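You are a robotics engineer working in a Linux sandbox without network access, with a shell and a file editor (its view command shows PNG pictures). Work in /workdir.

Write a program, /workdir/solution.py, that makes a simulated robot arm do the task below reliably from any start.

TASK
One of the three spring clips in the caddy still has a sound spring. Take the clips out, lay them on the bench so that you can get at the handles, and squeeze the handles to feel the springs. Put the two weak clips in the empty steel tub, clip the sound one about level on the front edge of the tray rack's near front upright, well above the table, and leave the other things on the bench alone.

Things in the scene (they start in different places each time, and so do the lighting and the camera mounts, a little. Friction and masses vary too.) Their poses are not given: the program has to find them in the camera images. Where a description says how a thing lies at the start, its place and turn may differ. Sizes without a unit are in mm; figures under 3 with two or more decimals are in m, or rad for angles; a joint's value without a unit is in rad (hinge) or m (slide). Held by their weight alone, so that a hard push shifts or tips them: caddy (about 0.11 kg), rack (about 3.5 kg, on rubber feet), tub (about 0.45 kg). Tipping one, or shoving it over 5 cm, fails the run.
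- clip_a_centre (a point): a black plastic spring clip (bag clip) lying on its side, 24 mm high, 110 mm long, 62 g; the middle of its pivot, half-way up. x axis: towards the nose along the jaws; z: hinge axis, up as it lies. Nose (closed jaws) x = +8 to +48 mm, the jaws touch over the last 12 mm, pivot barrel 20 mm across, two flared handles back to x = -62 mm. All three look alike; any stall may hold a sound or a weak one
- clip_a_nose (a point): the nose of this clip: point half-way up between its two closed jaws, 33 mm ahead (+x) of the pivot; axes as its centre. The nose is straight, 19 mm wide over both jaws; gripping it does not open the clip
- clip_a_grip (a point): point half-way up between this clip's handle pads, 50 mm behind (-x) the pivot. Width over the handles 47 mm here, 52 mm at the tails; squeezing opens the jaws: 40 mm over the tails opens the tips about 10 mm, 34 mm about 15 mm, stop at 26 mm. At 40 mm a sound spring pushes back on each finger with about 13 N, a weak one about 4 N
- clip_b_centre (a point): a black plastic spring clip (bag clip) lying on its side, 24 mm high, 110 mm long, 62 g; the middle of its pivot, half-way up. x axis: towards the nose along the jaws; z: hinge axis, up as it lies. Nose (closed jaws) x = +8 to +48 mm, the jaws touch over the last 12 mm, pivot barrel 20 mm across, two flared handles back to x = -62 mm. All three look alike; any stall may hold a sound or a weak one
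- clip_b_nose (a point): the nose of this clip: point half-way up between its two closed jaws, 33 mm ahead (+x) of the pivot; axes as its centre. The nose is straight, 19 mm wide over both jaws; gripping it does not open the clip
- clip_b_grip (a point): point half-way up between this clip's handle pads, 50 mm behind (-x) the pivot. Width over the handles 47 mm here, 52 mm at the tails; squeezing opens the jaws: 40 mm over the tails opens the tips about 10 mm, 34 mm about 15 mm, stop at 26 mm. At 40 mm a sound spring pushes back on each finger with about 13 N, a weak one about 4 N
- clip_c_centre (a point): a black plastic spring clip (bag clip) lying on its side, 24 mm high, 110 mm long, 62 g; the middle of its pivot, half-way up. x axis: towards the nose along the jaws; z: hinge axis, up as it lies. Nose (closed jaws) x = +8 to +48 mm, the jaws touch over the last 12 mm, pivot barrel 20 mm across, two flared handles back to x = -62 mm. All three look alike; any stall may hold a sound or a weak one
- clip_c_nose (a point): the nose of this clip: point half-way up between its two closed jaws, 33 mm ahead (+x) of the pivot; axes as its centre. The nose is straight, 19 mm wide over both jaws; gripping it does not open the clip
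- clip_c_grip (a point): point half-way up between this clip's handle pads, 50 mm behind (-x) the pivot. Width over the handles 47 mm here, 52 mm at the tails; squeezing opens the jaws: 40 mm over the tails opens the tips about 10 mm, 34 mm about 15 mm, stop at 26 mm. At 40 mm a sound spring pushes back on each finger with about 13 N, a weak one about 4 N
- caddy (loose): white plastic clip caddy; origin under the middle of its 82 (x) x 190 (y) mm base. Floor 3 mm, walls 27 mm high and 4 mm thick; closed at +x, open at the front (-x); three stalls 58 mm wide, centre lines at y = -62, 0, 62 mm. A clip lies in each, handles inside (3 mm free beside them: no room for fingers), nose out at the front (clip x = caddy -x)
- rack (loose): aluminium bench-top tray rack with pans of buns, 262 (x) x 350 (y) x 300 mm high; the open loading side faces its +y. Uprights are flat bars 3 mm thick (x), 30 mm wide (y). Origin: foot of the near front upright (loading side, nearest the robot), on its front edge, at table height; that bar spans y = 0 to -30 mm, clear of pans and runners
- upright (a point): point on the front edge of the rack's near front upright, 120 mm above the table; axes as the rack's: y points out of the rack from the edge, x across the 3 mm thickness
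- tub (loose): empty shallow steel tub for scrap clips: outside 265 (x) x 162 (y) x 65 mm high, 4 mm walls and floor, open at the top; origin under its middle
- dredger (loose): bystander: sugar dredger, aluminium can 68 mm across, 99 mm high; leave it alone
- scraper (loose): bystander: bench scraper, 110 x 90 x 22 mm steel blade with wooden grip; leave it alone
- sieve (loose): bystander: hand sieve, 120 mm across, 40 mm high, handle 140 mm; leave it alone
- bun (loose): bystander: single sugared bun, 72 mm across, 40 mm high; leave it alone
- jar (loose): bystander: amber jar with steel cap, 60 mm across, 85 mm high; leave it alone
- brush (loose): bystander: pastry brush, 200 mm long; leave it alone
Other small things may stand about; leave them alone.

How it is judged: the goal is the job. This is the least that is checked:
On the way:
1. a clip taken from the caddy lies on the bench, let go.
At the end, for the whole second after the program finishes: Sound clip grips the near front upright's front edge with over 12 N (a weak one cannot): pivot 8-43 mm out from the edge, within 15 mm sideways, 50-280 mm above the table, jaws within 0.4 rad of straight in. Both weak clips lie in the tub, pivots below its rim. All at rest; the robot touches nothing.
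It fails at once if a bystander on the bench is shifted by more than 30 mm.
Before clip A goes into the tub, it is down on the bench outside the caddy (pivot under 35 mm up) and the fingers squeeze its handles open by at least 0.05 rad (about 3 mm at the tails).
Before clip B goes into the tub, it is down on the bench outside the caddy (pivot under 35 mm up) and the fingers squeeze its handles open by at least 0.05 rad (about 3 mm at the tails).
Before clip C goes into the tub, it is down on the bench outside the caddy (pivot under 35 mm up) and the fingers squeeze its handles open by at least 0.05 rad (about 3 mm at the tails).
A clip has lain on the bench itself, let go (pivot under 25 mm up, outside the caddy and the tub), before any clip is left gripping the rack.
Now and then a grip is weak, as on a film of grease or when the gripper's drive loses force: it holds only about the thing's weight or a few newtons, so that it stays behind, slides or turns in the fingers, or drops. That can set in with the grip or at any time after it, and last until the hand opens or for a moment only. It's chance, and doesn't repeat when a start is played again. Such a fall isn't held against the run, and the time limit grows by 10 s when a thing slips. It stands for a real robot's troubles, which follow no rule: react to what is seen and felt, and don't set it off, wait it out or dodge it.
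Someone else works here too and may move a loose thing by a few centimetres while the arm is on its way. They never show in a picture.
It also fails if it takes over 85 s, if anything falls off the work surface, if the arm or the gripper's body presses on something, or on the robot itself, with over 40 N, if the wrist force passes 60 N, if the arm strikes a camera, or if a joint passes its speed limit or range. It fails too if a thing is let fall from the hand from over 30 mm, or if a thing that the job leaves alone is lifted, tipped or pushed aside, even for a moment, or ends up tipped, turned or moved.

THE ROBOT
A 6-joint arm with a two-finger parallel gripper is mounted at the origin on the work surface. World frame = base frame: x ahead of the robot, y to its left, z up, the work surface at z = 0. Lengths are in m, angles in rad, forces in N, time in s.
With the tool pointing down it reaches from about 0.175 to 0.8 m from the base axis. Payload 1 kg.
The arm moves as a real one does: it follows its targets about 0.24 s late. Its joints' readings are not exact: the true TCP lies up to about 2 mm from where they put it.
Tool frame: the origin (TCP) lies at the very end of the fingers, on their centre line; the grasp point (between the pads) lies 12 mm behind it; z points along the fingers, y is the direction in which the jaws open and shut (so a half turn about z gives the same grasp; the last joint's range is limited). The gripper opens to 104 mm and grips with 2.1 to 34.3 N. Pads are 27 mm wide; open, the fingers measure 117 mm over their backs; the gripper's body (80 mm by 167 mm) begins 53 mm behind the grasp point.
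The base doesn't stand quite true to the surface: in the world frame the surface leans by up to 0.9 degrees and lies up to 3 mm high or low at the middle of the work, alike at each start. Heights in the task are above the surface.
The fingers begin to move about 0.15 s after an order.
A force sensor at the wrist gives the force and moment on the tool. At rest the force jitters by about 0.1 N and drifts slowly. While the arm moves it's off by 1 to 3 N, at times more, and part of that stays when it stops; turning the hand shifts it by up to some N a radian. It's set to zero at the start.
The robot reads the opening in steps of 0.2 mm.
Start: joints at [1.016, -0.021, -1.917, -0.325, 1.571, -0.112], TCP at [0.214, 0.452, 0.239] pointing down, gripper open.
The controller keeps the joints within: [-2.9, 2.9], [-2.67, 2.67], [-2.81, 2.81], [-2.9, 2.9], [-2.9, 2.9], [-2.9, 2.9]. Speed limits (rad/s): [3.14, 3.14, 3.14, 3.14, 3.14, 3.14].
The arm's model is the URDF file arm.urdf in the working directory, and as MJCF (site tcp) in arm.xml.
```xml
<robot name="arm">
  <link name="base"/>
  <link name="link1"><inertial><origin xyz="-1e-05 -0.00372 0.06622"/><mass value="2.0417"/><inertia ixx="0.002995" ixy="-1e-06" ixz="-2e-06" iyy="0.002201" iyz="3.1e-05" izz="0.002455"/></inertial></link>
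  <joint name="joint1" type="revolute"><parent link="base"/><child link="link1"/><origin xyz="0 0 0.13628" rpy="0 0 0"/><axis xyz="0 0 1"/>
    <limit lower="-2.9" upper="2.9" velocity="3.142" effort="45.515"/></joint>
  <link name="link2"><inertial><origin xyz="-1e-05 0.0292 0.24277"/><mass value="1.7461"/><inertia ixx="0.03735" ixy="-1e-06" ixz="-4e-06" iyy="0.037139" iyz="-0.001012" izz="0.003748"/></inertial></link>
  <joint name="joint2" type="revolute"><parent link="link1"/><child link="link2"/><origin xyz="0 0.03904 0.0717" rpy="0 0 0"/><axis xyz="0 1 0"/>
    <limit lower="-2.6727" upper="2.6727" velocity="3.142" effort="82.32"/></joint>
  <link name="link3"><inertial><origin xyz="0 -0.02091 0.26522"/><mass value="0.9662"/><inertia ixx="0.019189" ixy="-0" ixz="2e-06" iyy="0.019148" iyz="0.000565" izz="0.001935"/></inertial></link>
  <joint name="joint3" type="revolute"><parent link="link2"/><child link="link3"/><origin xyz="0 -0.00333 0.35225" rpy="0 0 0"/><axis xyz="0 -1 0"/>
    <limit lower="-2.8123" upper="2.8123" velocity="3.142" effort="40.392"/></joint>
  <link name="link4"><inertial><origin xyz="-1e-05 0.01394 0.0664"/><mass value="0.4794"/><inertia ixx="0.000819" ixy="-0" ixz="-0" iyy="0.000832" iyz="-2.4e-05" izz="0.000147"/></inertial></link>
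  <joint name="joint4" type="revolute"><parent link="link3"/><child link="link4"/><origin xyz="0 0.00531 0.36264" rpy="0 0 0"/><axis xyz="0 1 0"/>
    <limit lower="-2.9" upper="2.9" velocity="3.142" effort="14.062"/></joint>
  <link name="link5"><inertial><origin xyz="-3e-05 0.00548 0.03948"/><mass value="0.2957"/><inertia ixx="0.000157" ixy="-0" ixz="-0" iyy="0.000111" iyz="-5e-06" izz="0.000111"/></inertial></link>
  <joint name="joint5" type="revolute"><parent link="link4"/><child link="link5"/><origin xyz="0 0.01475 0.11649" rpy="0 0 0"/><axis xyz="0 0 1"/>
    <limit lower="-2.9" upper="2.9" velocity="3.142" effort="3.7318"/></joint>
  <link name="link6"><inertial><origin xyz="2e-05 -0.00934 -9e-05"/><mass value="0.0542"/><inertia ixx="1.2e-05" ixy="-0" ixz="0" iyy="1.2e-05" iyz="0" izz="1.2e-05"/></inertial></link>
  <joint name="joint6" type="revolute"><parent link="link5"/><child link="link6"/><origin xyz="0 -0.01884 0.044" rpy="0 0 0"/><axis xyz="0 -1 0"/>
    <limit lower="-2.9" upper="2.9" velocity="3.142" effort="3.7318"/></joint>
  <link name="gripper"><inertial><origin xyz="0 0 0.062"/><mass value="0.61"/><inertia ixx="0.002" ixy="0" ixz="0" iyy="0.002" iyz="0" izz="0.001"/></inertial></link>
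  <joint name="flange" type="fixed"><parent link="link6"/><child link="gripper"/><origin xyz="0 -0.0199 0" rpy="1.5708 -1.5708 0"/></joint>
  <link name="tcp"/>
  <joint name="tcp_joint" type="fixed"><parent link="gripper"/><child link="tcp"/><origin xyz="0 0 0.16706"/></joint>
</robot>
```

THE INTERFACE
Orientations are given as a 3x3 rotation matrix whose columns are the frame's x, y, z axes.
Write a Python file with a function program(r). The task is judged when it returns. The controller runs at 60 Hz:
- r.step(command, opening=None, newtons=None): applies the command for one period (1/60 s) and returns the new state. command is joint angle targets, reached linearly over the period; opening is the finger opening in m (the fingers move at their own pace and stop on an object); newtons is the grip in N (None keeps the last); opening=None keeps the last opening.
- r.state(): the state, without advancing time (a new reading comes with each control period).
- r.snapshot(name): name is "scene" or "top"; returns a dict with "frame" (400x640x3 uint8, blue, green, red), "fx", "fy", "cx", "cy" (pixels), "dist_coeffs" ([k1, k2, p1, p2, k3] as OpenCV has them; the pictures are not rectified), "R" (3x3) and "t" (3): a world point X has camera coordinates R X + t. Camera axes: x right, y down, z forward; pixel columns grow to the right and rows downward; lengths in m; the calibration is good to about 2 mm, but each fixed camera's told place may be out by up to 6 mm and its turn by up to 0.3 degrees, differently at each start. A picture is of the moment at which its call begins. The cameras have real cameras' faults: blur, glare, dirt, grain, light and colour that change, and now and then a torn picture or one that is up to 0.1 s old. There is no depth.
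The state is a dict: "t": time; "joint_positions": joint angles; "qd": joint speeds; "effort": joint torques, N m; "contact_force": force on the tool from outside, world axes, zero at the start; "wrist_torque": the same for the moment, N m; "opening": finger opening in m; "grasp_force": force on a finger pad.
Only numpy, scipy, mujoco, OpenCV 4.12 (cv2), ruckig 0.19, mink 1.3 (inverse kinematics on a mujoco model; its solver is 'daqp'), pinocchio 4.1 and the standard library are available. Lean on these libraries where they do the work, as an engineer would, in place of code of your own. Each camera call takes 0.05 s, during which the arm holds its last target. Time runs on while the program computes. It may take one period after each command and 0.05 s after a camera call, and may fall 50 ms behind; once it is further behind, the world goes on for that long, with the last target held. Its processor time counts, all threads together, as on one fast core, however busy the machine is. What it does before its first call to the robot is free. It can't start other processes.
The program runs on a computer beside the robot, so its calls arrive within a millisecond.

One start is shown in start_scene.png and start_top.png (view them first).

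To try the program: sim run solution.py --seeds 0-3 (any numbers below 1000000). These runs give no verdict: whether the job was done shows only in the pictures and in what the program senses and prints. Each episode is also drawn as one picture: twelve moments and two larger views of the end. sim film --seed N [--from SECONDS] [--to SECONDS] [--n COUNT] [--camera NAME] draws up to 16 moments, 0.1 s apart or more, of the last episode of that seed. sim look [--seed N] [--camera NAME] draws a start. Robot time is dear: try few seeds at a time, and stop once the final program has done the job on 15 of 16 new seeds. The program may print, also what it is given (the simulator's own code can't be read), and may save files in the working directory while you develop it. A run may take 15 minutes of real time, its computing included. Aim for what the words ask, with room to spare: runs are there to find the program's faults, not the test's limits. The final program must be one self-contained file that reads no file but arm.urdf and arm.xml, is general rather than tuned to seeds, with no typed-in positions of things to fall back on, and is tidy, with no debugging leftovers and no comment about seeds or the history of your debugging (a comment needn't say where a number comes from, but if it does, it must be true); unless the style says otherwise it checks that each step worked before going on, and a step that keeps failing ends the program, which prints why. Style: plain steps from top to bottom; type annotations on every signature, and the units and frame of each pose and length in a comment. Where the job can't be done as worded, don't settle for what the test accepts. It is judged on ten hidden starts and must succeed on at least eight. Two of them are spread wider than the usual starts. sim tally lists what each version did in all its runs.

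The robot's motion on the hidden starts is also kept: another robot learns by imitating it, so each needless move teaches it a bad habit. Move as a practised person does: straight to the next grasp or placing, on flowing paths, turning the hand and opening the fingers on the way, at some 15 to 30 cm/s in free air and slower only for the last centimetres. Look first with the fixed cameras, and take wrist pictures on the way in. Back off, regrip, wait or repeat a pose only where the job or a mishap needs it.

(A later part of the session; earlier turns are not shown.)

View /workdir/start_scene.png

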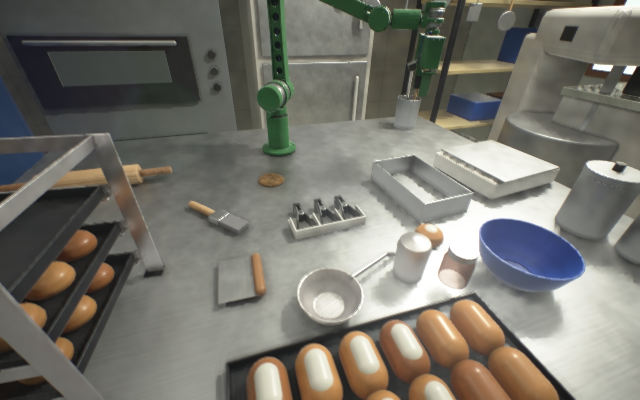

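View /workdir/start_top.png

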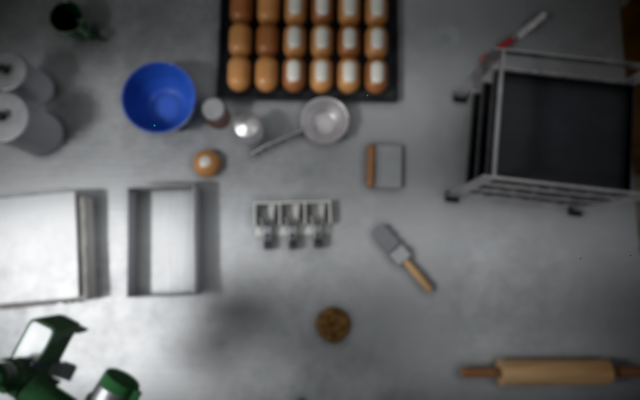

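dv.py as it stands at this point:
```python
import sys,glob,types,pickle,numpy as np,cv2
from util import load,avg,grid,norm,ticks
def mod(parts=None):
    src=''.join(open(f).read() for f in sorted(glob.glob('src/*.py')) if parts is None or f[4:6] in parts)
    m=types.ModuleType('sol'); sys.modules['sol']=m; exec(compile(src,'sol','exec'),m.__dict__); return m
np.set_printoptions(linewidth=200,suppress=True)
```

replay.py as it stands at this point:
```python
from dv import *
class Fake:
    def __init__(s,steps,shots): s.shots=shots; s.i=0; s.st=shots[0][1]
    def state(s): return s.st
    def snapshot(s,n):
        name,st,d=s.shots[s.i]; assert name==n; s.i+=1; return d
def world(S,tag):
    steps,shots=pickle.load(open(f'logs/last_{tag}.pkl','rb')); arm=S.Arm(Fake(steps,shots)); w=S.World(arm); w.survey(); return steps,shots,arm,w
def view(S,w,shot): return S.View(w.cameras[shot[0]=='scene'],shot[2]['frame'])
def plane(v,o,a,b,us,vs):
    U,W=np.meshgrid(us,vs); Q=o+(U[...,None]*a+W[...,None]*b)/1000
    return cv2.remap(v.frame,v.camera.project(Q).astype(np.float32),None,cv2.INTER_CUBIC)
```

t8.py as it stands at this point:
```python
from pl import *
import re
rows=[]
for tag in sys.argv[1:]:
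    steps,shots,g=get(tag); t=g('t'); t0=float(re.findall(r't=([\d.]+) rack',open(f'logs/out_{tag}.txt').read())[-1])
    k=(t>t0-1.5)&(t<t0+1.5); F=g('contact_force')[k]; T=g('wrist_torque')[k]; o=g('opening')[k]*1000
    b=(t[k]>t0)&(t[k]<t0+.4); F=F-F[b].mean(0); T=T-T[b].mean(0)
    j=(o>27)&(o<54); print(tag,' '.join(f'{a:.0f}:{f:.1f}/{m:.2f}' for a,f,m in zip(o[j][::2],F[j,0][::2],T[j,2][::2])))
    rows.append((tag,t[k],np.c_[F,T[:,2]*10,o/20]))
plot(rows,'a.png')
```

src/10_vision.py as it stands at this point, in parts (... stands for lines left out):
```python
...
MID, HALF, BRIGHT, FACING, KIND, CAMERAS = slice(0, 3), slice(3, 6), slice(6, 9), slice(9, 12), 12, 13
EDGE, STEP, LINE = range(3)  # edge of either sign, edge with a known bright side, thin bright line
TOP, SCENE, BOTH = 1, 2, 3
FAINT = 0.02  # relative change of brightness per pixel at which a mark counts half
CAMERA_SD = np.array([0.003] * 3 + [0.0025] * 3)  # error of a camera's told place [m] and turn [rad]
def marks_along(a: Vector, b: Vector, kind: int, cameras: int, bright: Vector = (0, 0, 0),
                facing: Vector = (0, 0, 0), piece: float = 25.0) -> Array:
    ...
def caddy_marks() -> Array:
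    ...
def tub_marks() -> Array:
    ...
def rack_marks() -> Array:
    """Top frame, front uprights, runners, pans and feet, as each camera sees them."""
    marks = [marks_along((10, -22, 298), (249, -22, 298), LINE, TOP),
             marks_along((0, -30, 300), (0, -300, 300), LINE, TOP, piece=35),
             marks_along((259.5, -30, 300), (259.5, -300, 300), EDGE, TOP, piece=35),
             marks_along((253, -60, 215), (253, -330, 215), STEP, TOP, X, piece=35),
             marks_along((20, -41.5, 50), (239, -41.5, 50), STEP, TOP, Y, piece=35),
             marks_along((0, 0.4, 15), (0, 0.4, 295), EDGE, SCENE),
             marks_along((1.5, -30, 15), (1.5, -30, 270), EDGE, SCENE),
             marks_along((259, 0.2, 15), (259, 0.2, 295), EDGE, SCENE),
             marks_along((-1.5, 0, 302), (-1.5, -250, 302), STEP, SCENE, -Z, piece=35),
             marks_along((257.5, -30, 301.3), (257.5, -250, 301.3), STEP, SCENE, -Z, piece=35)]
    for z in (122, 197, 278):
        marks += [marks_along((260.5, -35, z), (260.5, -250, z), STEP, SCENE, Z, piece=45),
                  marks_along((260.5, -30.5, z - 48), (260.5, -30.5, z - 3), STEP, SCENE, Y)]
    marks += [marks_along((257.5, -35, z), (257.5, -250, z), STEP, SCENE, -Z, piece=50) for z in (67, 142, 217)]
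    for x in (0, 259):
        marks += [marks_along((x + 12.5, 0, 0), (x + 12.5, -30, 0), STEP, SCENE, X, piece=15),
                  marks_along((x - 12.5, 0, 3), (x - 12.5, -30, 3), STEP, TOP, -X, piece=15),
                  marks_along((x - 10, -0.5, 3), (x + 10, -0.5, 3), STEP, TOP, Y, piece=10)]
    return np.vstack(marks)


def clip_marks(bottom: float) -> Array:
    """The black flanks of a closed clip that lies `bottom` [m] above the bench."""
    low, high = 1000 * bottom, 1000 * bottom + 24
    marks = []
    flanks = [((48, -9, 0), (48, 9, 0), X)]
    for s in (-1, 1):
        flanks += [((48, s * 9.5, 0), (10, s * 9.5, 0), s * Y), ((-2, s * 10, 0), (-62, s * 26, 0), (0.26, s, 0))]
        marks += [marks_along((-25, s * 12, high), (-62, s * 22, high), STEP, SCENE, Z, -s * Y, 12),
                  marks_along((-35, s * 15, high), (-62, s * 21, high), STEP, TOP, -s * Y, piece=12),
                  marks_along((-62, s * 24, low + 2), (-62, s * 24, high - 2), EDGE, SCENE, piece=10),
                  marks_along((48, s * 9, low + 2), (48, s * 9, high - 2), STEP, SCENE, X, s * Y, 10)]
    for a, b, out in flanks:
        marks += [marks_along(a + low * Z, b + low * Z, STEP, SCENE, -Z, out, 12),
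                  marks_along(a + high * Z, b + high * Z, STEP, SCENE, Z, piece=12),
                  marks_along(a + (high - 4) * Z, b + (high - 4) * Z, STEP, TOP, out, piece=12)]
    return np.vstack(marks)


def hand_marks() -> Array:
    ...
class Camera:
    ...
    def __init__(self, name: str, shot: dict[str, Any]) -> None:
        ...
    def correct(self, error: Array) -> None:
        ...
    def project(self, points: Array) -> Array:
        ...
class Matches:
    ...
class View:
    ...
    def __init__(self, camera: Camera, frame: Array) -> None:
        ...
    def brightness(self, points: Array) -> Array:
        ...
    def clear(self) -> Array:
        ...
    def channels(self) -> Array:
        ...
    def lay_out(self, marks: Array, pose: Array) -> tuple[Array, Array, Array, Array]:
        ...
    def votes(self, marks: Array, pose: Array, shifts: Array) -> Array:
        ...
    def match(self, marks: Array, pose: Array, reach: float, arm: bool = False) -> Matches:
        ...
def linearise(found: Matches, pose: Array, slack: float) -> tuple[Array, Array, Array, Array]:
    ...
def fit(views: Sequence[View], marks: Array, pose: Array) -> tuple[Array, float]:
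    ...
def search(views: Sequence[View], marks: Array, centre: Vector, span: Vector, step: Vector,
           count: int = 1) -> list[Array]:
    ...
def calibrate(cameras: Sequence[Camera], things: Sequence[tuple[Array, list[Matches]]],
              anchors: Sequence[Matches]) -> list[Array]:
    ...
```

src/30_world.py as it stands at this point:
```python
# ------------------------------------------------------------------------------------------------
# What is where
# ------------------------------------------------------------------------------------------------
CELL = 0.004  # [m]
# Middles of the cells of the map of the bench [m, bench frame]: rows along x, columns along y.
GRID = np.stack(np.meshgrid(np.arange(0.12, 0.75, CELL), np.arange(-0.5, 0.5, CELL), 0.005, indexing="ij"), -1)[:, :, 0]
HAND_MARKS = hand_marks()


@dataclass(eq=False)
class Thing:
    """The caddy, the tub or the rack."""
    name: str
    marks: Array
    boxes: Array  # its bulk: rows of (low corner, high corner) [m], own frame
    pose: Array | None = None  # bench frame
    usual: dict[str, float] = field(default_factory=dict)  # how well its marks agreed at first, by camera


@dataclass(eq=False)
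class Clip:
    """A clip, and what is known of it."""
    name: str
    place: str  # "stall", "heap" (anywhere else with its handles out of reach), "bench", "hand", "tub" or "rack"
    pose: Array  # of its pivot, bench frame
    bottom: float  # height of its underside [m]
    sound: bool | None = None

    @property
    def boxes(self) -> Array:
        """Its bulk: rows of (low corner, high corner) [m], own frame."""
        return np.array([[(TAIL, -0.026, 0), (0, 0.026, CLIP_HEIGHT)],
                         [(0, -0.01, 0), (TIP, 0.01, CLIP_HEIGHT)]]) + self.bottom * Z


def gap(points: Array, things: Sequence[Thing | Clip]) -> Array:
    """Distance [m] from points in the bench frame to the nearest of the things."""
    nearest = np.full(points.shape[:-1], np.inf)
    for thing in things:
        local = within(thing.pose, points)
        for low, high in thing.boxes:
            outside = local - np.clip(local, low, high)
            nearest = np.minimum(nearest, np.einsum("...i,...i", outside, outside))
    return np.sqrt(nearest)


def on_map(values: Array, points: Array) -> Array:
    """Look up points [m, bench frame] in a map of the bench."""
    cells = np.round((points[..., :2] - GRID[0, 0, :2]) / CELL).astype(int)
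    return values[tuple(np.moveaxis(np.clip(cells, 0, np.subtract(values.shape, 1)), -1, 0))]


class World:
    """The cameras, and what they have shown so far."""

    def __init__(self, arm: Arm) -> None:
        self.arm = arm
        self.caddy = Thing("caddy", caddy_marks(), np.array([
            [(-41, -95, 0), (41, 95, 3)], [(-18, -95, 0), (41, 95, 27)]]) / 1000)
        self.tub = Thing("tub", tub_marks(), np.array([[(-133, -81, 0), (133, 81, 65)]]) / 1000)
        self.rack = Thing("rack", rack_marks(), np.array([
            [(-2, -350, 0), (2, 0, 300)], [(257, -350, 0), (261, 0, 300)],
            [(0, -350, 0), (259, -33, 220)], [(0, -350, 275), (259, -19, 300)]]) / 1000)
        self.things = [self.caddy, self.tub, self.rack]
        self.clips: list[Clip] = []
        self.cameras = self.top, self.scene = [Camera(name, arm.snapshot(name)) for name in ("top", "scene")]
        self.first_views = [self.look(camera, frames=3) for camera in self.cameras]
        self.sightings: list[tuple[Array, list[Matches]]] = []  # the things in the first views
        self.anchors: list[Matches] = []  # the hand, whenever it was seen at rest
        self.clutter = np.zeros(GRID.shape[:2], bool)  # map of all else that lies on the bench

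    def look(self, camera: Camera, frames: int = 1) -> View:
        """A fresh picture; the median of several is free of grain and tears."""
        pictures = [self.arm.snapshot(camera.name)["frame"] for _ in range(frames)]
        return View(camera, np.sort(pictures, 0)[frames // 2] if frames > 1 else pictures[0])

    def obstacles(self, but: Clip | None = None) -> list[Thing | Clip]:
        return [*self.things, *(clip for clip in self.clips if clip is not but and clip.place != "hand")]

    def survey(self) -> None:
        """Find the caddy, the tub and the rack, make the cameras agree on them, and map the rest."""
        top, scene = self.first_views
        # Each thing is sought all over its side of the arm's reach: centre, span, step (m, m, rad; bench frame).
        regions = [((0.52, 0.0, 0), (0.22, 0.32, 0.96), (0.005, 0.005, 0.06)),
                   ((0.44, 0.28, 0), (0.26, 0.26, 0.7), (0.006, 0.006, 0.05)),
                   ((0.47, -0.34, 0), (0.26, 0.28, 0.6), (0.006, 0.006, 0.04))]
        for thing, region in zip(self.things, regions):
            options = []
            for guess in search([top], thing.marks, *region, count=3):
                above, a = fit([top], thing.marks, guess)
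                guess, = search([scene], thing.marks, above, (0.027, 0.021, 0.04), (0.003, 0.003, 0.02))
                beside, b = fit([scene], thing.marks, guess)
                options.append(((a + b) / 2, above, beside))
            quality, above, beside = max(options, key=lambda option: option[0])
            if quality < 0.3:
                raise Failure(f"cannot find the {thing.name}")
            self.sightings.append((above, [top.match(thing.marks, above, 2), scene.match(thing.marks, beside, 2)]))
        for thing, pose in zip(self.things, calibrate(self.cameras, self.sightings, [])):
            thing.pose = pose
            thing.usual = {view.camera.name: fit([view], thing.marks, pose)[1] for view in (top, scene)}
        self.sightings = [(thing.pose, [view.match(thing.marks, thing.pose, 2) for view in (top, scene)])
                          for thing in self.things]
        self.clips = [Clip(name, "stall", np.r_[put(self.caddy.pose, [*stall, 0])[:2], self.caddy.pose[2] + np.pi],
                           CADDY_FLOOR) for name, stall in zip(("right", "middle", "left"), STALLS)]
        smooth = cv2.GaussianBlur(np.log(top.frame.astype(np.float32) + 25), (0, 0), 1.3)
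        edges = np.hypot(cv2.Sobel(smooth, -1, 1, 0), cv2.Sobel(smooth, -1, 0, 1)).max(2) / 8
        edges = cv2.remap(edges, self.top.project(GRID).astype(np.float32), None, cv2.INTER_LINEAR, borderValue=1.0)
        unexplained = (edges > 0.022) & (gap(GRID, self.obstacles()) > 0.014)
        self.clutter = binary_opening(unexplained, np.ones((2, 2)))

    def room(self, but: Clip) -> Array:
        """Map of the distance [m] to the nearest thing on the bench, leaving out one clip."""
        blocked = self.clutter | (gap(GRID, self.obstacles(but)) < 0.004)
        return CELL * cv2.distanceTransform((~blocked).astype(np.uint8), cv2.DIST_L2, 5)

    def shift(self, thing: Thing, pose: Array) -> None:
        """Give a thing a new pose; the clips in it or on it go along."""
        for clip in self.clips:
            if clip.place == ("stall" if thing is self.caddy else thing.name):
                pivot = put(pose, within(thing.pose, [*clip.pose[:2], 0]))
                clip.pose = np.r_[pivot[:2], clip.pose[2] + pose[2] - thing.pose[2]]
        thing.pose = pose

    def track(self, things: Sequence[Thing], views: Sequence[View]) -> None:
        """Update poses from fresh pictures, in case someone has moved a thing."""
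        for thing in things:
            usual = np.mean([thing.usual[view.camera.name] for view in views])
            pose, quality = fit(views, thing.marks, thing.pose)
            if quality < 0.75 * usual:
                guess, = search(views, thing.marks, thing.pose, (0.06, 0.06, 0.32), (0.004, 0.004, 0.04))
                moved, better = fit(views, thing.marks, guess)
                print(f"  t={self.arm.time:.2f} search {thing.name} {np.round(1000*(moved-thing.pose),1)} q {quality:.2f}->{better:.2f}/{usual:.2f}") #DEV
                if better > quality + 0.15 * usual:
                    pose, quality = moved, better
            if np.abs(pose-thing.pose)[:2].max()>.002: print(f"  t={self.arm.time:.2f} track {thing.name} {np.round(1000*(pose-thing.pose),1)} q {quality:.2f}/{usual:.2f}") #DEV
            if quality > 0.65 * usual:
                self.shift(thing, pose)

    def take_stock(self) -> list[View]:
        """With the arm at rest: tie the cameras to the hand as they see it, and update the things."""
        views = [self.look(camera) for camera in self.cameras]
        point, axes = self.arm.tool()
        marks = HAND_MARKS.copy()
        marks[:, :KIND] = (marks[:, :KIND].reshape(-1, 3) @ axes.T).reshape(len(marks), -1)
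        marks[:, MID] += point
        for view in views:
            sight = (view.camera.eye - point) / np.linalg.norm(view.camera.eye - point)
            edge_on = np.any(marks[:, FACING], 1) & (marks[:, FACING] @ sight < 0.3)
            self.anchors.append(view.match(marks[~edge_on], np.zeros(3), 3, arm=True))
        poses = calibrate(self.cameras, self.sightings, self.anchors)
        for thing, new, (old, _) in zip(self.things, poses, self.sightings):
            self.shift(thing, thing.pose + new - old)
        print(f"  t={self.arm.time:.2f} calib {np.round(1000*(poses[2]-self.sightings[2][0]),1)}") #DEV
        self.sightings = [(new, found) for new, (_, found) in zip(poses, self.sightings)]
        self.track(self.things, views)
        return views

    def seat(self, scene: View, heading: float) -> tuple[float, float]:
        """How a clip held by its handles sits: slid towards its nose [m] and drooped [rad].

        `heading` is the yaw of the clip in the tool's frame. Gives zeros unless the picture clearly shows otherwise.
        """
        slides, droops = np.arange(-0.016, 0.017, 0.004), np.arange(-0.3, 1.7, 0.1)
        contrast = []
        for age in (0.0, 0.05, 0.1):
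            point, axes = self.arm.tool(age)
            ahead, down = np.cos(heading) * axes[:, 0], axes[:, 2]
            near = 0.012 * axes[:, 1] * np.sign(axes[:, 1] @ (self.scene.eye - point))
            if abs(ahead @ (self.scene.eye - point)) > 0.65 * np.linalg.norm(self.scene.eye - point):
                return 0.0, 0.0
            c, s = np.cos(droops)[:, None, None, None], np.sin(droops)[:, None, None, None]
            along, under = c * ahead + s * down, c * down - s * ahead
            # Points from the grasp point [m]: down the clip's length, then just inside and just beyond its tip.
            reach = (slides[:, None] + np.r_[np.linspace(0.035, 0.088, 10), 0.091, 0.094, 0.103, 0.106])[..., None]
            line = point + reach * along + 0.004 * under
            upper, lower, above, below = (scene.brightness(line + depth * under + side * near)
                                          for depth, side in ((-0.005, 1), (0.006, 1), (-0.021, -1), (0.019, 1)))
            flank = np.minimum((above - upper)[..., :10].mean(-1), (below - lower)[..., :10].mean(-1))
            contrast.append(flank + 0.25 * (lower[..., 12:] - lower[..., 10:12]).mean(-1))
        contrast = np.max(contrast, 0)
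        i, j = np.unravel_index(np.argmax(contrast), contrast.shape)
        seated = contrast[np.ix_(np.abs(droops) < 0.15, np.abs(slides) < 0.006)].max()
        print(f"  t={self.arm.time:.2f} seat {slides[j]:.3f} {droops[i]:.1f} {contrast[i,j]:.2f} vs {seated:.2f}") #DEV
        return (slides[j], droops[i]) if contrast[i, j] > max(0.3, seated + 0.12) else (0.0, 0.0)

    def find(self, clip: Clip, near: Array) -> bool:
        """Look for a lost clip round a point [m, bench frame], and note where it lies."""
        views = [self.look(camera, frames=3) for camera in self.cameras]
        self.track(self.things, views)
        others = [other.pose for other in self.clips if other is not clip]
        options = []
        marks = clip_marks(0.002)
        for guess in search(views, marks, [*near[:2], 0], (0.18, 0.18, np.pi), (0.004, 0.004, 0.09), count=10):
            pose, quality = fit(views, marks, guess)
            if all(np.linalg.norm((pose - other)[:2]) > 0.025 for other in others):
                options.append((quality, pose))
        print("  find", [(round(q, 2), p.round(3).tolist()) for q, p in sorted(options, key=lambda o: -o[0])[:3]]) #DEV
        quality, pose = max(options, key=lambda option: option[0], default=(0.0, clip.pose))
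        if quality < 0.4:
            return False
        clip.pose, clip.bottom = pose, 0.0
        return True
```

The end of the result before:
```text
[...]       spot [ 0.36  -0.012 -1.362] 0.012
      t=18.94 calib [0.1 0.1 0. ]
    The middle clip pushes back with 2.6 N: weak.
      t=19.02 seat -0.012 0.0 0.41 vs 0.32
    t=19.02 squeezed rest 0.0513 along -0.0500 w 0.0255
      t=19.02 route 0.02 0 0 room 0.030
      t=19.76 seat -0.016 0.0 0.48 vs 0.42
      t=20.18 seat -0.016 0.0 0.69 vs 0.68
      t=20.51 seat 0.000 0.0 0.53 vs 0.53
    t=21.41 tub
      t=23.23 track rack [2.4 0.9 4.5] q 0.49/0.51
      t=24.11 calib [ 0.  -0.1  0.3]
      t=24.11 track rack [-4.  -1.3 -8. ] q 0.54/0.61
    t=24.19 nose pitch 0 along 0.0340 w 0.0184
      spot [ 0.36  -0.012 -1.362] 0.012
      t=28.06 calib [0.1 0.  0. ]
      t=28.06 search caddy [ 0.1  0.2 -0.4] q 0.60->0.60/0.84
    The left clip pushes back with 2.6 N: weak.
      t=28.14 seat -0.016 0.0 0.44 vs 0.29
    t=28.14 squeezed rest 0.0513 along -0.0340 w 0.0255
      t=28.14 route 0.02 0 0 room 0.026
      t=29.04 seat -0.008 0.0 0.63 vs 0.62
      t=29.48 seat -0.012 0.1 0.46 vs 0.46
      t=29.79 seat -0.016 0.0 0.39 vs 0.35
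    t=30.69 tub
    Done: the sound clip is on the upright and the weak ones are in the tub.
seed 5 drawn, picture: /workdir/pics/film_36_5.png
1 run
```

```bash
cd /workdir; cat > replay.py <<'E'
from dv import *
import io,contextlib
class Fake:
    def __init__(s,steps,shots): s.shots=shots; s.i=0; s.st=shots[0][1]
    def state(s): return s.st
    def snapshot(s,n):
        name,st,d=s.shots[s.i]; assert name==n,(name,n,s.i); s.i+=1; return d
def world(S,tag,cal=True):
    steps,shots=pickle.load(open(f'logs/last_{tag}.pkl','rb')); f=Fake(steps,shots); arm=S.Arm(f); w=S.World(arm); w.survey()
    return steps,shots,arm,w
def stocks(shots):
    return [i for i in range(8,len(shots)-3) if shots[i][0]=='top' and shots[i+1][0]=='scene' and shots[i-1][0]!='top']
def at(arm,shots,i):
    arm.robot.i=i; arm.robot.st=arm.state=shots[i][1]
def view(S,w,shot): return S.View(w.cameras[shot[0]=='scene'],shot[2]['frame'])
def plane(v,o,a,b,us,vs):
    U,W=np.meshgrid(us,vs); Q=o+(U[...,None]*a+W[...,None]*b)/1000
    return cv2.remap(v.frame,v.camera.project(Q).astype(np.float32),None,cv2.INTER_CUBIC)
def draw(v,things,k=3,reach=2):
    im=cv2.resize(norm(v.frame),None,fx=k,fy=k,interpolation=cv2.INTER_CUBIC)
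    for m,p in things:
        _,uv,h,_=v.lay_out(m,p)
        for a,b in zip(uv,h): cv2.line(im,tuple((((a-.6*b)+.5)*k*16-8).astype(int)),tuple((((a+.6*b)+.5)*k*16-8).astype(int)),(0,0,255),1,cv2.LINE_AA,4)
    return im
E
cat > t10.py <<'E'
from replay import *
S=mod(); ims=[]
for tag in (1,2,5):
    steps,shots,arm,w=world(S,tag)
    if tag==5: print([S.fit(V,w.rack.marks,w.rack.pose) for V in ([w.first_views[0]],[w.first_views[1]],w.first_views)],w.rack.pose)
    for i in stocks(shots):
        at(arm,shots,i); V=w.take_stock(); p,A=arm.tool()
        if tag==5:
            print([(np.round(1000*(a-w.rack.pose),1),round(b,2)) for a,b in [S.fit(U,w.rack.marks,w.rack.pose) for U in ([V[0]],[V[1]],V)]],w.rack.pose)
            if i==stocks(shots)[0]: cv2.imwrite('b.png',np.hstack([draw(V[0],[(w.rack.marks,w.rack.pose)])[:,1100:],draw(V[1],[(w.rack.marks,w.rack.pose)])[:,:800]]))
        if p[2]<.03 and abs(A[1,0])>.7:
            us=np.arange(-30,130,.4); vs=np.arange(-40,40,.4); n=np.sign(A[:,1]@(w.scene.eye-p))*A[:,1]
            ims.append(np.vstack([ticks(norm(plane(V[1],p+.018*n,-A[:,0],A[:,2],us,vs)),us,vs),ticks(norm(plane(V[0],p+[0,0,.008],-A[:,0],A[:,1],us,vs)),us,vs)]))
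cv2.imwrite('a.png',grid(ims,3))
E
python t10.py | grep -v calib; python t8.py 1 2 5 >o.txt; cat o.txt; python t10.py >/dev/null
```

View /workdir/a.png

View /workdir/b.png

```text
  t=11.19 search rack [16.7 -9.4  1.2] q 0.06->0.54/0.66
  t=11.19 track rack [16.7 -9.4  1.2] q 0.54/0.66
[(array([ 0.54551734, -0.40121614, -0.05118778]), np.float64(0.7049342863672924)), (array([ 0.54802268, -0.4003314 , -0.05417405]), np.float64(0.5053145185182653)), (array([ 0.5466246 , -0.40086407, -0.05657085]), np.float64(0.5871777041957799))] [ 0.54660416 -0.40091447 -0.05637919]
[(array([-1.2, -0.4,  5.7]), np.float64(0.7)), (array([1.1, 0.5, 1.9]), np.float64(0.5)), (array([0., 0., 0.]), np.float64(0.58))] [ 0.54580627 -0.40153579 -0.0565266 ]
[(array([-1.1, -0.4,  5.7]), np.float64(0.69)), (array([0.3, 0.1, 0.1]), np.float64(0.5)), (array([-0.,  0., -0.]), np.float64(0.58))] [ 0.54587223 -0.40130862 -0.05642397]
[(array([-1.2, -0.2,  4.7]), np.float64(0.69)), (array([1.4, 0.5, 2.8]), np.float64(0.54)), (array([-0., -0.,  0.]), np.float64(0.59))] [ 0.54594966 -0.40172344 -0.05503821]
[(array([-1.1, -0.2,  4.9]), np.float64(0.68)), (array([2.5, 0.6, 5.5]), np.float64(0.45)), (array([-0., -0.,  0.]), np.float64(0.55))] [ 0.5460126  -0.40152614 -0.0552906 ]
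[(array([-1.1, -0.2,  4.6]), np.float64(0.68)), (array([2.8, 1.1, 4.9]), np.float64(0.5)), (array([ 0., -0.,  0.]), np.float64(0.57))] [ 0.54604337 -0.40168562 -0.05485821]
  t=28.01 search caddy [ 0.1  0.2 -1. ] q 0.59->0.59/0.84
[(array([-1.2, -0.1,  4.6]), np.float64(0.67)), (array([1.6, 0.4, 3.7]), np.float64(0.47)), (array([ 0.,  0., -0.]), np.float64(0.55))] [ 0.54617074 -0.40169857 -0.05477573]
1 27:0.1/0.01 29:-0.1/0.00 30:0.0/0.00 31:-0.1/0.00 33:0.0/-0.00 34:-0.4/-0.01 35:-0.6/-0.06 37:-0.5/-0.07 38:-1.3/-0.12 40:-2.0/-0.16 41:-2.6/-0.21 43:-3.2/-0.26 44:-3.3/-0.27 46:-2.9/-0.29 47:-2.9/-0.27 49:-0.0/-0.03 49:0.1/0.00 50:-0.4/0.00 50:-0.6/0.00 50:-0.4/0.01 50:-0.6/-0.00 50:-0.4/0.01 50:-0.4/0.00 50:-0.4/-0.00 50:-0.4/-0.00 52:-0.0/0.00
2 27:-0.1/0.01 29:-0.2/-0.00 30:-0.1/0.00 31:-0.1/0.00 33:-0.0/-0.01 34:0.0/0.00 36:-0.1/-0.01 37:-0.1/0.00 39:-0.1/-0.01 40:-0.6/-0.07 42:-1.0/-0.04 43:-1.5/-0.12 45:-1.9/-0.16 46:-2.0/-0.21 48:-2.4/-0.25 49:-0.7/-0.00 49:-0.1/0.08 50:-0.0/-0.01 50:-0.5/0.01 50:0.0/0.01 50:-0.2/0.00 50:-0.0/0.01 50:-0.1/0.01 50:-0.2/0.00 50:-0.2/-0.00 52:-0.1/-0.00
5 27:-0.2/-0.01 29:-0.5/-0.01 30:-0.3/-0.03 31:-0.8/-0.04 33:-1.0/-0.06 34:-0.9/-0.07 36:-1.0/-0.07 37:-1.1/-0.06 39:-1.6/-0.08 40:-1.7/-0.12 42:-1.8/-0.18 43:-2.5/-0.23 45:-3.0/-0.22 46:-2.6/-0.23 48:-2.1/-0.22 49:0.5/0.02 49:0.7/0.07 50:0.7/0.06 50:0.9/0.08 50:0.7/0.06 50:0.8/0.07 50:0.7/0.06 50:0.7/0.07 50:0.7/0.06 50:0.7/0.07 52:0.4/0.07
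```

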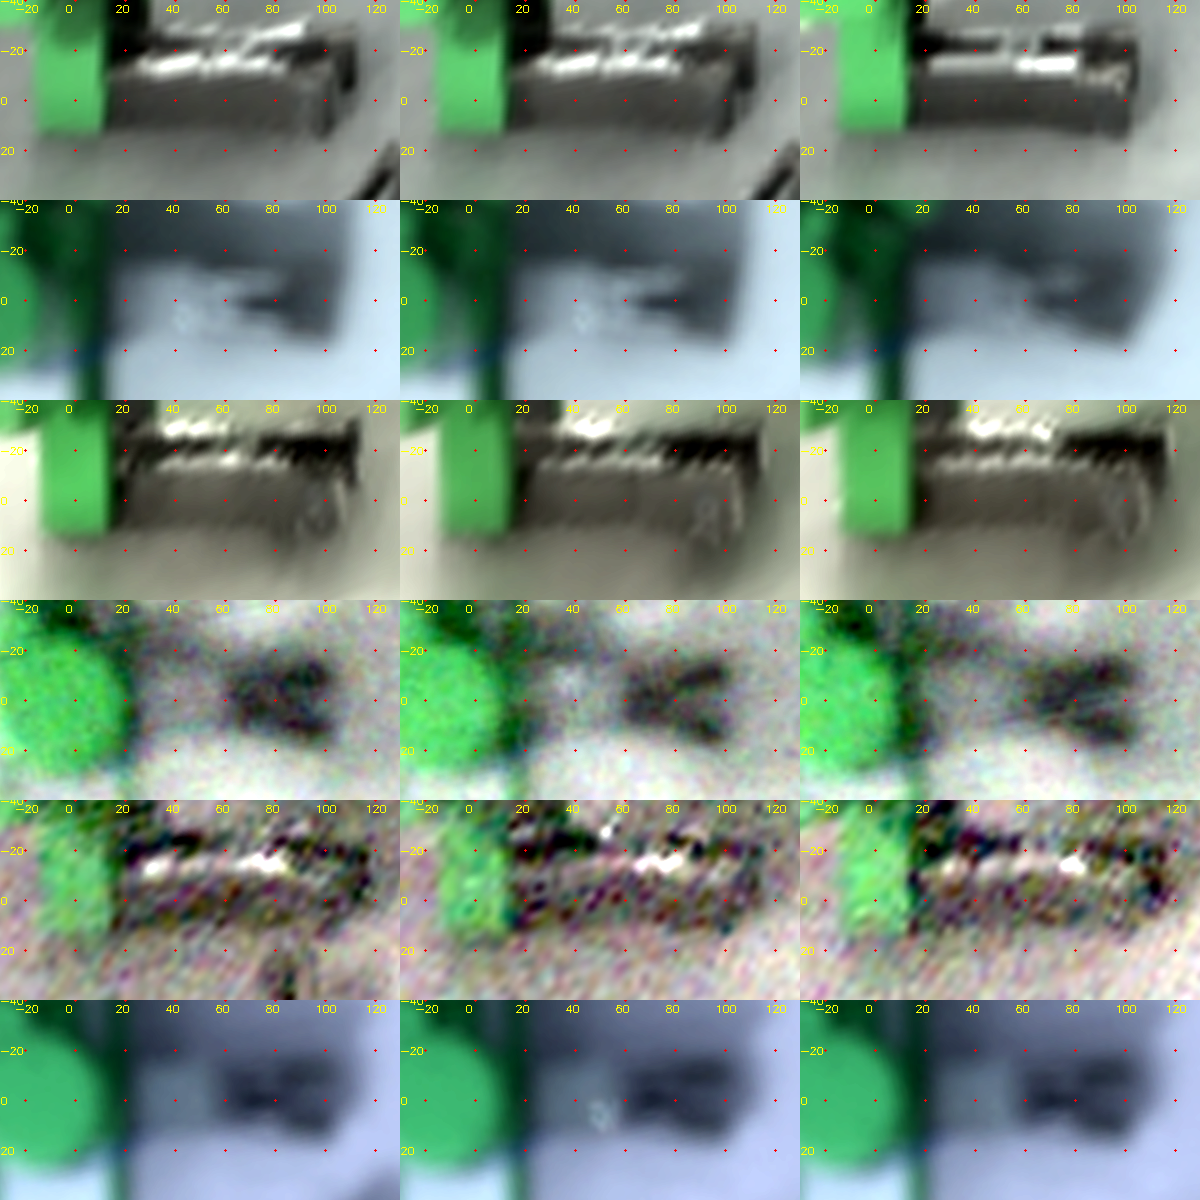

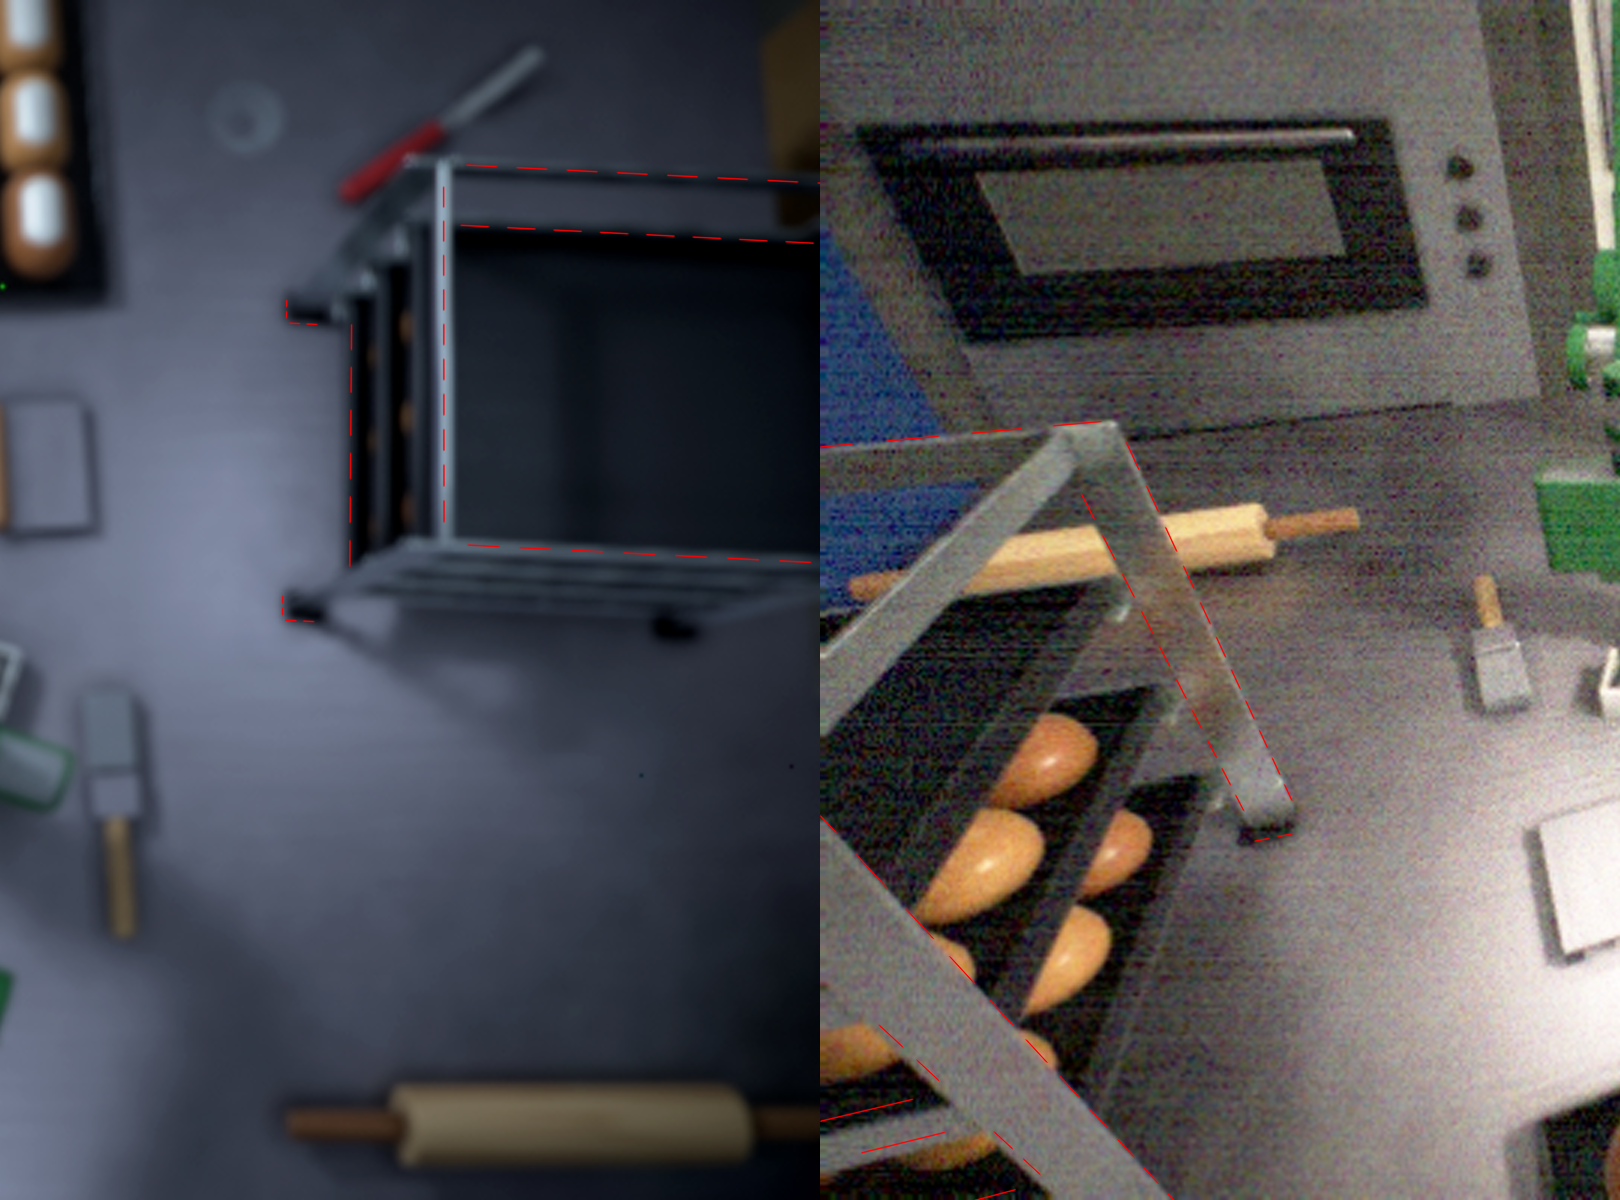

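```bash
cd /workdir; python - <<'E'
s=open('src/10_vision.py').read()
a=s.index('    marks = [marks_along((10, -22'); b=s.index('def clip_marks')
s=s[:a]+'''    marks = [marks_along((10, -22, 298), (252, -22, 298), LINE, TOP),
             marks_along((1, -30, 300), (1, -300, 300), LINE, TOP, piece=35),
             marks_along((261, -30, 300), (261, -300, 300), EDGE, TOP, piece=35),
             marks_along((254.5, -60, 215), (254.5, -330, 215), STEP, TOP, X, piece=35),
             marks_along((20, -41.5, 50), (242, -41.5, 50), STEP, TOP, Y, piece=35),
             marks_along((0, 0.2, 15), (0, 0.2, 295), EDGE, SCENE),
             marks_along((1.5, -30, 15), (1.5, -30, 270), EDGE, SCENE),
             marks_along((262, 0.2, 15), (262, 0.2, 295), EDGE, SCENE),
             marks_along((-1.5, 0, 301.5), (-1.5, -250, 301.5), STEP, SCENE, -Z, piece=35),
             marks_along((260.5, -30, 302), (260.5, -250, 302), STEP, SCENE, -Z, piece=35)]
    for z in (123, 198, 279):
        marks += [marks_along((263, -35, z), (263, -250, z), STEP, SCENE, Z, piece=45),
                  marks_along((263.5, -30, z - 48), (263.5, -30, z - 3), STEP, SCENE, Y)]
    marks += [marks_along((260, -35, z), (260, -250, z), STEP, SCENE, -Z, piece=50) for z in (68, 143, 218)]
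    for x in (0, 262):
        marks += [marks_along((x + 12.5, 0, 0), (x + 12.5, -30, 0), STEP, SCENE, X, piece=15),
                  marks_along((x - 12.5, 0, 3), (x - 12.5, -30, 3), STEP, TOP, -X, piece=15),
                  marks_along((x - 10, -0.5, 3), (x + 10, -0.5, 3), STEP, TOP, Y, piece=10)]
    return np.vstack(marks)


'''+s[b:]
open('src/10_vision.py','w').write(s)
s=open('src/30_world.py').read()
s=s.replace("[(257, -350, 0), (261, 0, 300)]","[(260, -350, 0), (264, 0, 300)]").replace("(259, -33","(262, -33").replace("(259, -19","(262, -19")
open('src/30_world.py','w').write(s)
E
cat > t11.py <<'E'
from replay import *
import collections
S=mod(); om=S.marks_along; G=[]
def mk(a,b,*x,**k):
    m=om(a,b,*x,**k); G.append((np.round(a,1).tolist(),np.round(b,1).tolist())); return np.c_[m,np.full(len(m),len(G)-1)]
S.marks_along=mk; S.HAND_MARKS=S.hand_marks(); RM=S.rack_marks(); S.rack_marks=lambda:RM; CM=S.caddy_marks(); S.caddy_marks=lambda:CM
R=collections.defaultdict(list)
def res(v,m,p,A=np.eye(3),arm=False):
    vm,uv,_,nrm=v.lay_out(m,p); ok=np.all((uv>4)&(uv<[635,395]),1); vm,uv,nrm=vm[ok],uv[ok],nrm[ok]; f=v.match(vm,p,3,arm)
    if len(f.offsets)!=len(uv): return
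    miss=f.offsets-(uv*nrm).sum(1); J=np.stack([((v.camera.project(S.put(p,vm[:,:3]+1e-3*e))-uv)*nrm).sum(1) for e in A.T],1)
    for i in range(len(vm)): R[int(vm[i,14]),v.camera.name].append((miss[i],f.weights[i],*J[i]))
if sys.argv[1]=='rack':
  for s in range(24):
    d=load(s); st=pickle.load(open('logs/last_1.pkl','rb'))[1][0][1]
    shots=[(c,st,d[c][0]) for c in ('top','scene')]+[(c,st,x) for c in ('top','scene') for x in d[c]]
    w=S.World(S.Arm(Fake(0,shots))); w.survey()
    for v in w.first_views: res(v,RM,w.rack.pose)
else:
  for tag in sys.argv[2:]:
    steps,shots,arm,w=world(S,tag); obs=[]
    with contextlib.redirect_stdout(io.StringIO()):
      for i in stocks(shots):
        at(arm,shots,i); V=w.take_stock(); obs.append((V,*arm.tool()))
    for V,p,A in obs:
        m=S.HAND_MARKS.copy(); m[:,:12]=(m[:,:12].reshape(-1,3)@A.T).reshape(-1,12); m[:,:3]+=p
        for v in V:
            sight=(v.camera.eye-p)/np.linalg.norm(v.camera.eye-p); res(v,m[~(np.any(m[:,9:12],1)&(m[:,9:12]@sight<.3))],np.zeros(3),A,True)
for (g,k),a in sorted(R.items()):
    a=np.array(a); ax=np.argmax(np.median(abs(a[:,2:]),0)); ok=a[:,1]>.5
    if ok.sum()<3: continue
    mm=(a[:,0]/a[:,2+ax])[ok]
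    print(G[g],k,'xyz'[ax],'med %.1f sd %.1f n %d w %.2f'%(np.median(mm),np.subtract(*np.percentile(mm,[75,25]))/1.35,len(a),a[:,1].mean()),np.median(a[:,2:]*np.sign(a[:,2+ax:3+ax]),0).round(2))
E
python t11.py rack; python t11.py hand 1 2 5
```

```text
([10, -22, 298], [252, -22, 298]) top y med -0.0 sd 0.3 n 240 w 0.92 [ 0.    0.52 -0.19]
([1, -30, 300], [1, -300, 300]) top x med -0.2 sd 0.6 n 168 w 0.86 [0.53 0.   0.05]
([261, -30, 300], [261, -300, 300]) top x med 0.0 sd 0.9 n 174 w 0.76 [ 0.49 -0.    0.18]
([254.5, -60.0, 215.0], [254.5, -330.0, 215.0]) top x med -0.3 sd 0.9 n 182 w 0.89 [0.45 0.   0.15]
([20.0, -41.5, 50.0], [242.0, -41.5, 50.0]) top y med -0.6 sd 2.1 n 144 w 0.88 [ 0.    0.41 -0.13]
([0.0, 0.2, 15.0], [0.0, 0.2, 295.0]) scene y med 0.4 sd 0.5 n 264 w 0.76 [-0.13  0.54 -0.  ]
([1.5, -30.0, 15.0], [1.5, -30.0, 270.0]) scene y med -0.6 sd 1.3 n 240 w 0.62 [-0.16  0.55  0.  ]
([262.0, 0.2, 15.0], [262.0, 0.2, 295.0]) scene y med 0.4 sd 0.6 n 236 w 0.77 [-0.34  0.82  0.  ]
([-1.5, 0.0, 301.5], [-1.5, -250.0, 301.5]) scene z med 0.4 sd 0.4 n 112 w 0.87 [-0.18 -0.    0.6 ]
([260.5, -30.0, 302.0], [260.5, -250.0, 302.0]) scene z med 0.1 sd 0.3 n 37 w 0.93 [-0.42  0.    0.85]
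([263, -35, 123], [263, -250, 123]) scene x med -0.0 sd 0.4 n 64 w 0.83 [ 0.55 -0.   -0.51]
([263.5, -30.0, 75.0], [263.5, -30.0, 120.0]) scene y med -0.7 sd 0.6 n 41 w 0.90 [-0.39  0.77 -0.  ]
([263, -35, 198], [263, -250, 198]) scene z med -0.4 sd 0.3 n 51 w 0.80 [-0.52  0.    0.63]
([263.5, -30.0, 150.0], [263.5, -30.0, 195.0]) scene y med -0.5 sd 0.7 n 43 w 0.80 [-0.46  0.86 -0.  ]
([263, -35, 279], [263, -250, 279]) scene z med -0.5 sd 0.2 n 34 w 0.88 [-0.45 -0.    0.8 ]
([263.5, -30.0, 231.0], [263.5, -30.0, 276.0]) scene y med -0.5 sd 0.5 n 39 w 0.88 [-0.5   0.97  0.  ]
([260, -35, 68], [260, -250, 68]) scene x med 0.2 sd 0.5 n 52 w 0.92 [ 0.54  0.   -0.44]
([260, -35, 143], [260, -250, 143]) scene z med -0.3 sd 0.5 n 50 w 0.91 [-0.54 -0.    0.54]
([260, -35, 218], [260, -250, 218]) scene z med -0.0 sd 0.4 n 37 w 0.93 [-0.5  -0.    0.66]
([12.5, 0.0, 0.0], [12.5, -30.0, 0.0]) scene z med -0.5 sd 0.7 n 48 w 0.83 [-0.28  0.    0.33]
([-12.5, 0.0, 3.0], [-12.5, -30.0, 3.0]) top x med 0.2 sd 1.2 n 48 w 0.87 [0.41 0.   0.03]
([-10.0, -0.5, 3.0], [10.0, -0.5, 3.0]) top y med -0.7 sd 1.4 n 48 w 0.84 [-0.    0.41 -0.11]
([274.5, 0.0, 0.0], [274.5, -30.0, 0.0]) scene x med -0.1 sd 0.4 n 34 w 0.89 [ 0.54 -0.   -0.35]
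([249.5, 0.0, 3.0], [249.5, -30.0, 3.0]) top x med -0.1 sd 0.9 n 48 w 0.87 [0.38 0.   0.11]
([252.0, -0.5, 3.0], [272.0, -0.5, 3.0]) top y med 0.2 sd 1.5 n 48 w 0.84 [ 0.    0.39 -0.1 ]
([-22.5, -76.0, -73.5], [-22.5, 76.0, -73.5]) scene x med 0.4 sd 3.9 n 64 w 0.56 [ 0.26  0.   -0.24]
([-22.5, -76.0, -157.0], [-22.5, 76.0, -157.0]) scene z med -1.7 sd 1.3 n 64 w 0.78 [-0.25 -0.    0.29]
([-21.5, -81.5, -78.0], [-21.5, -81.5, -153.0]) scene x med 1.3 sd 0.8 n 24 w 0.71 [0.3  0.15 0.  ]
([-17.7, -40.0, -159.0], [-17.7, -72.0, -159.0]) top x med 0.0 sd 0.9 n 76 w 0.53 [ 0.48 -0.   -0.03]
([-17.7, 40.0, -159.0], [-17.7, 72.0, -159.0]) top x med -0.5 sd 0.8 n 76 w 0.64 [ 0.48  0.   -0.03]
([-14.0, -77.5, -159.0], [14.0, -77.5, -159.0]) top y med -0.1 sd 0.6 n 76 w 0.35 [-0.    0.48  0.04]
([22.5, -76.0, -73.5], [22.5, 76.0, -73.5]) scene z med 0.2 sd 0.7 n 72 w 0.82 [ 0.25 -0.    0.33]
([-18.0, 82.5, -73.5], [18.0, 82.5, -73.5]) scene z med 0.7 sd 0.8 n 48 w 0.81 [-0.    0.23  0.3 ]
([22.5, -76.0, -157.0], [22.5, 76.0, -157.0]) scene z med 0.4 sd 0.7 n 72 w 0.82 [0.23 0.   0.38]
([-18.0, 82.5, -157.0], [18.0, 82.5, -157.0]) scene z med -0.7 sd 1.2 n 48 w 0.78 [0.   0.21 0.35]
([21.5, -81.5, -78.0], [21.5, -81.5, -153.0]) scene y med 0.5 sd 1.8 n 27 w 0.85 [-0.25  0.33 -0.  ]
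([-21.5, 81.5, -78.0], [-21.5, 81.5, -153.0]) scene x med 0.7 sd 2.6 n 48 w 0.73 [0.32 0.14 0.  ]
([17.7, -40.0, -159.0], [17.7, -72.0, -159.0]) top x med -0.1 sd 1.4 n 76 w 0.46 [ 0.47 -0.   -0.04]
([21.5, 81.5, -78.0], [21.5, 81.5, -153.0]) scene y med 1.1 sd 5.0 n 27 w 0.73 [-0.18  0.4   0.  ]
([21.5, 81.5, -78.0], [21.5, 81.5, -153.0]) scene x med -1.4 sd 1.2 n 48 w 0.53 [ 0.3   0.16 -0.  ]
([17.7, 40.0, -159.0], [17.7, 72.0, -159.0]) top x med -0.8 sd 0.8 n 76 w 0.57 [ 0.47 -0.   -0.04]
([-14.0, 77.5, -159.0], [14.0, 77.5, -159.0]) top y med -0.9 sd 0.9 n 76 w 0.54 [-0.    0.48 -0.03]
```

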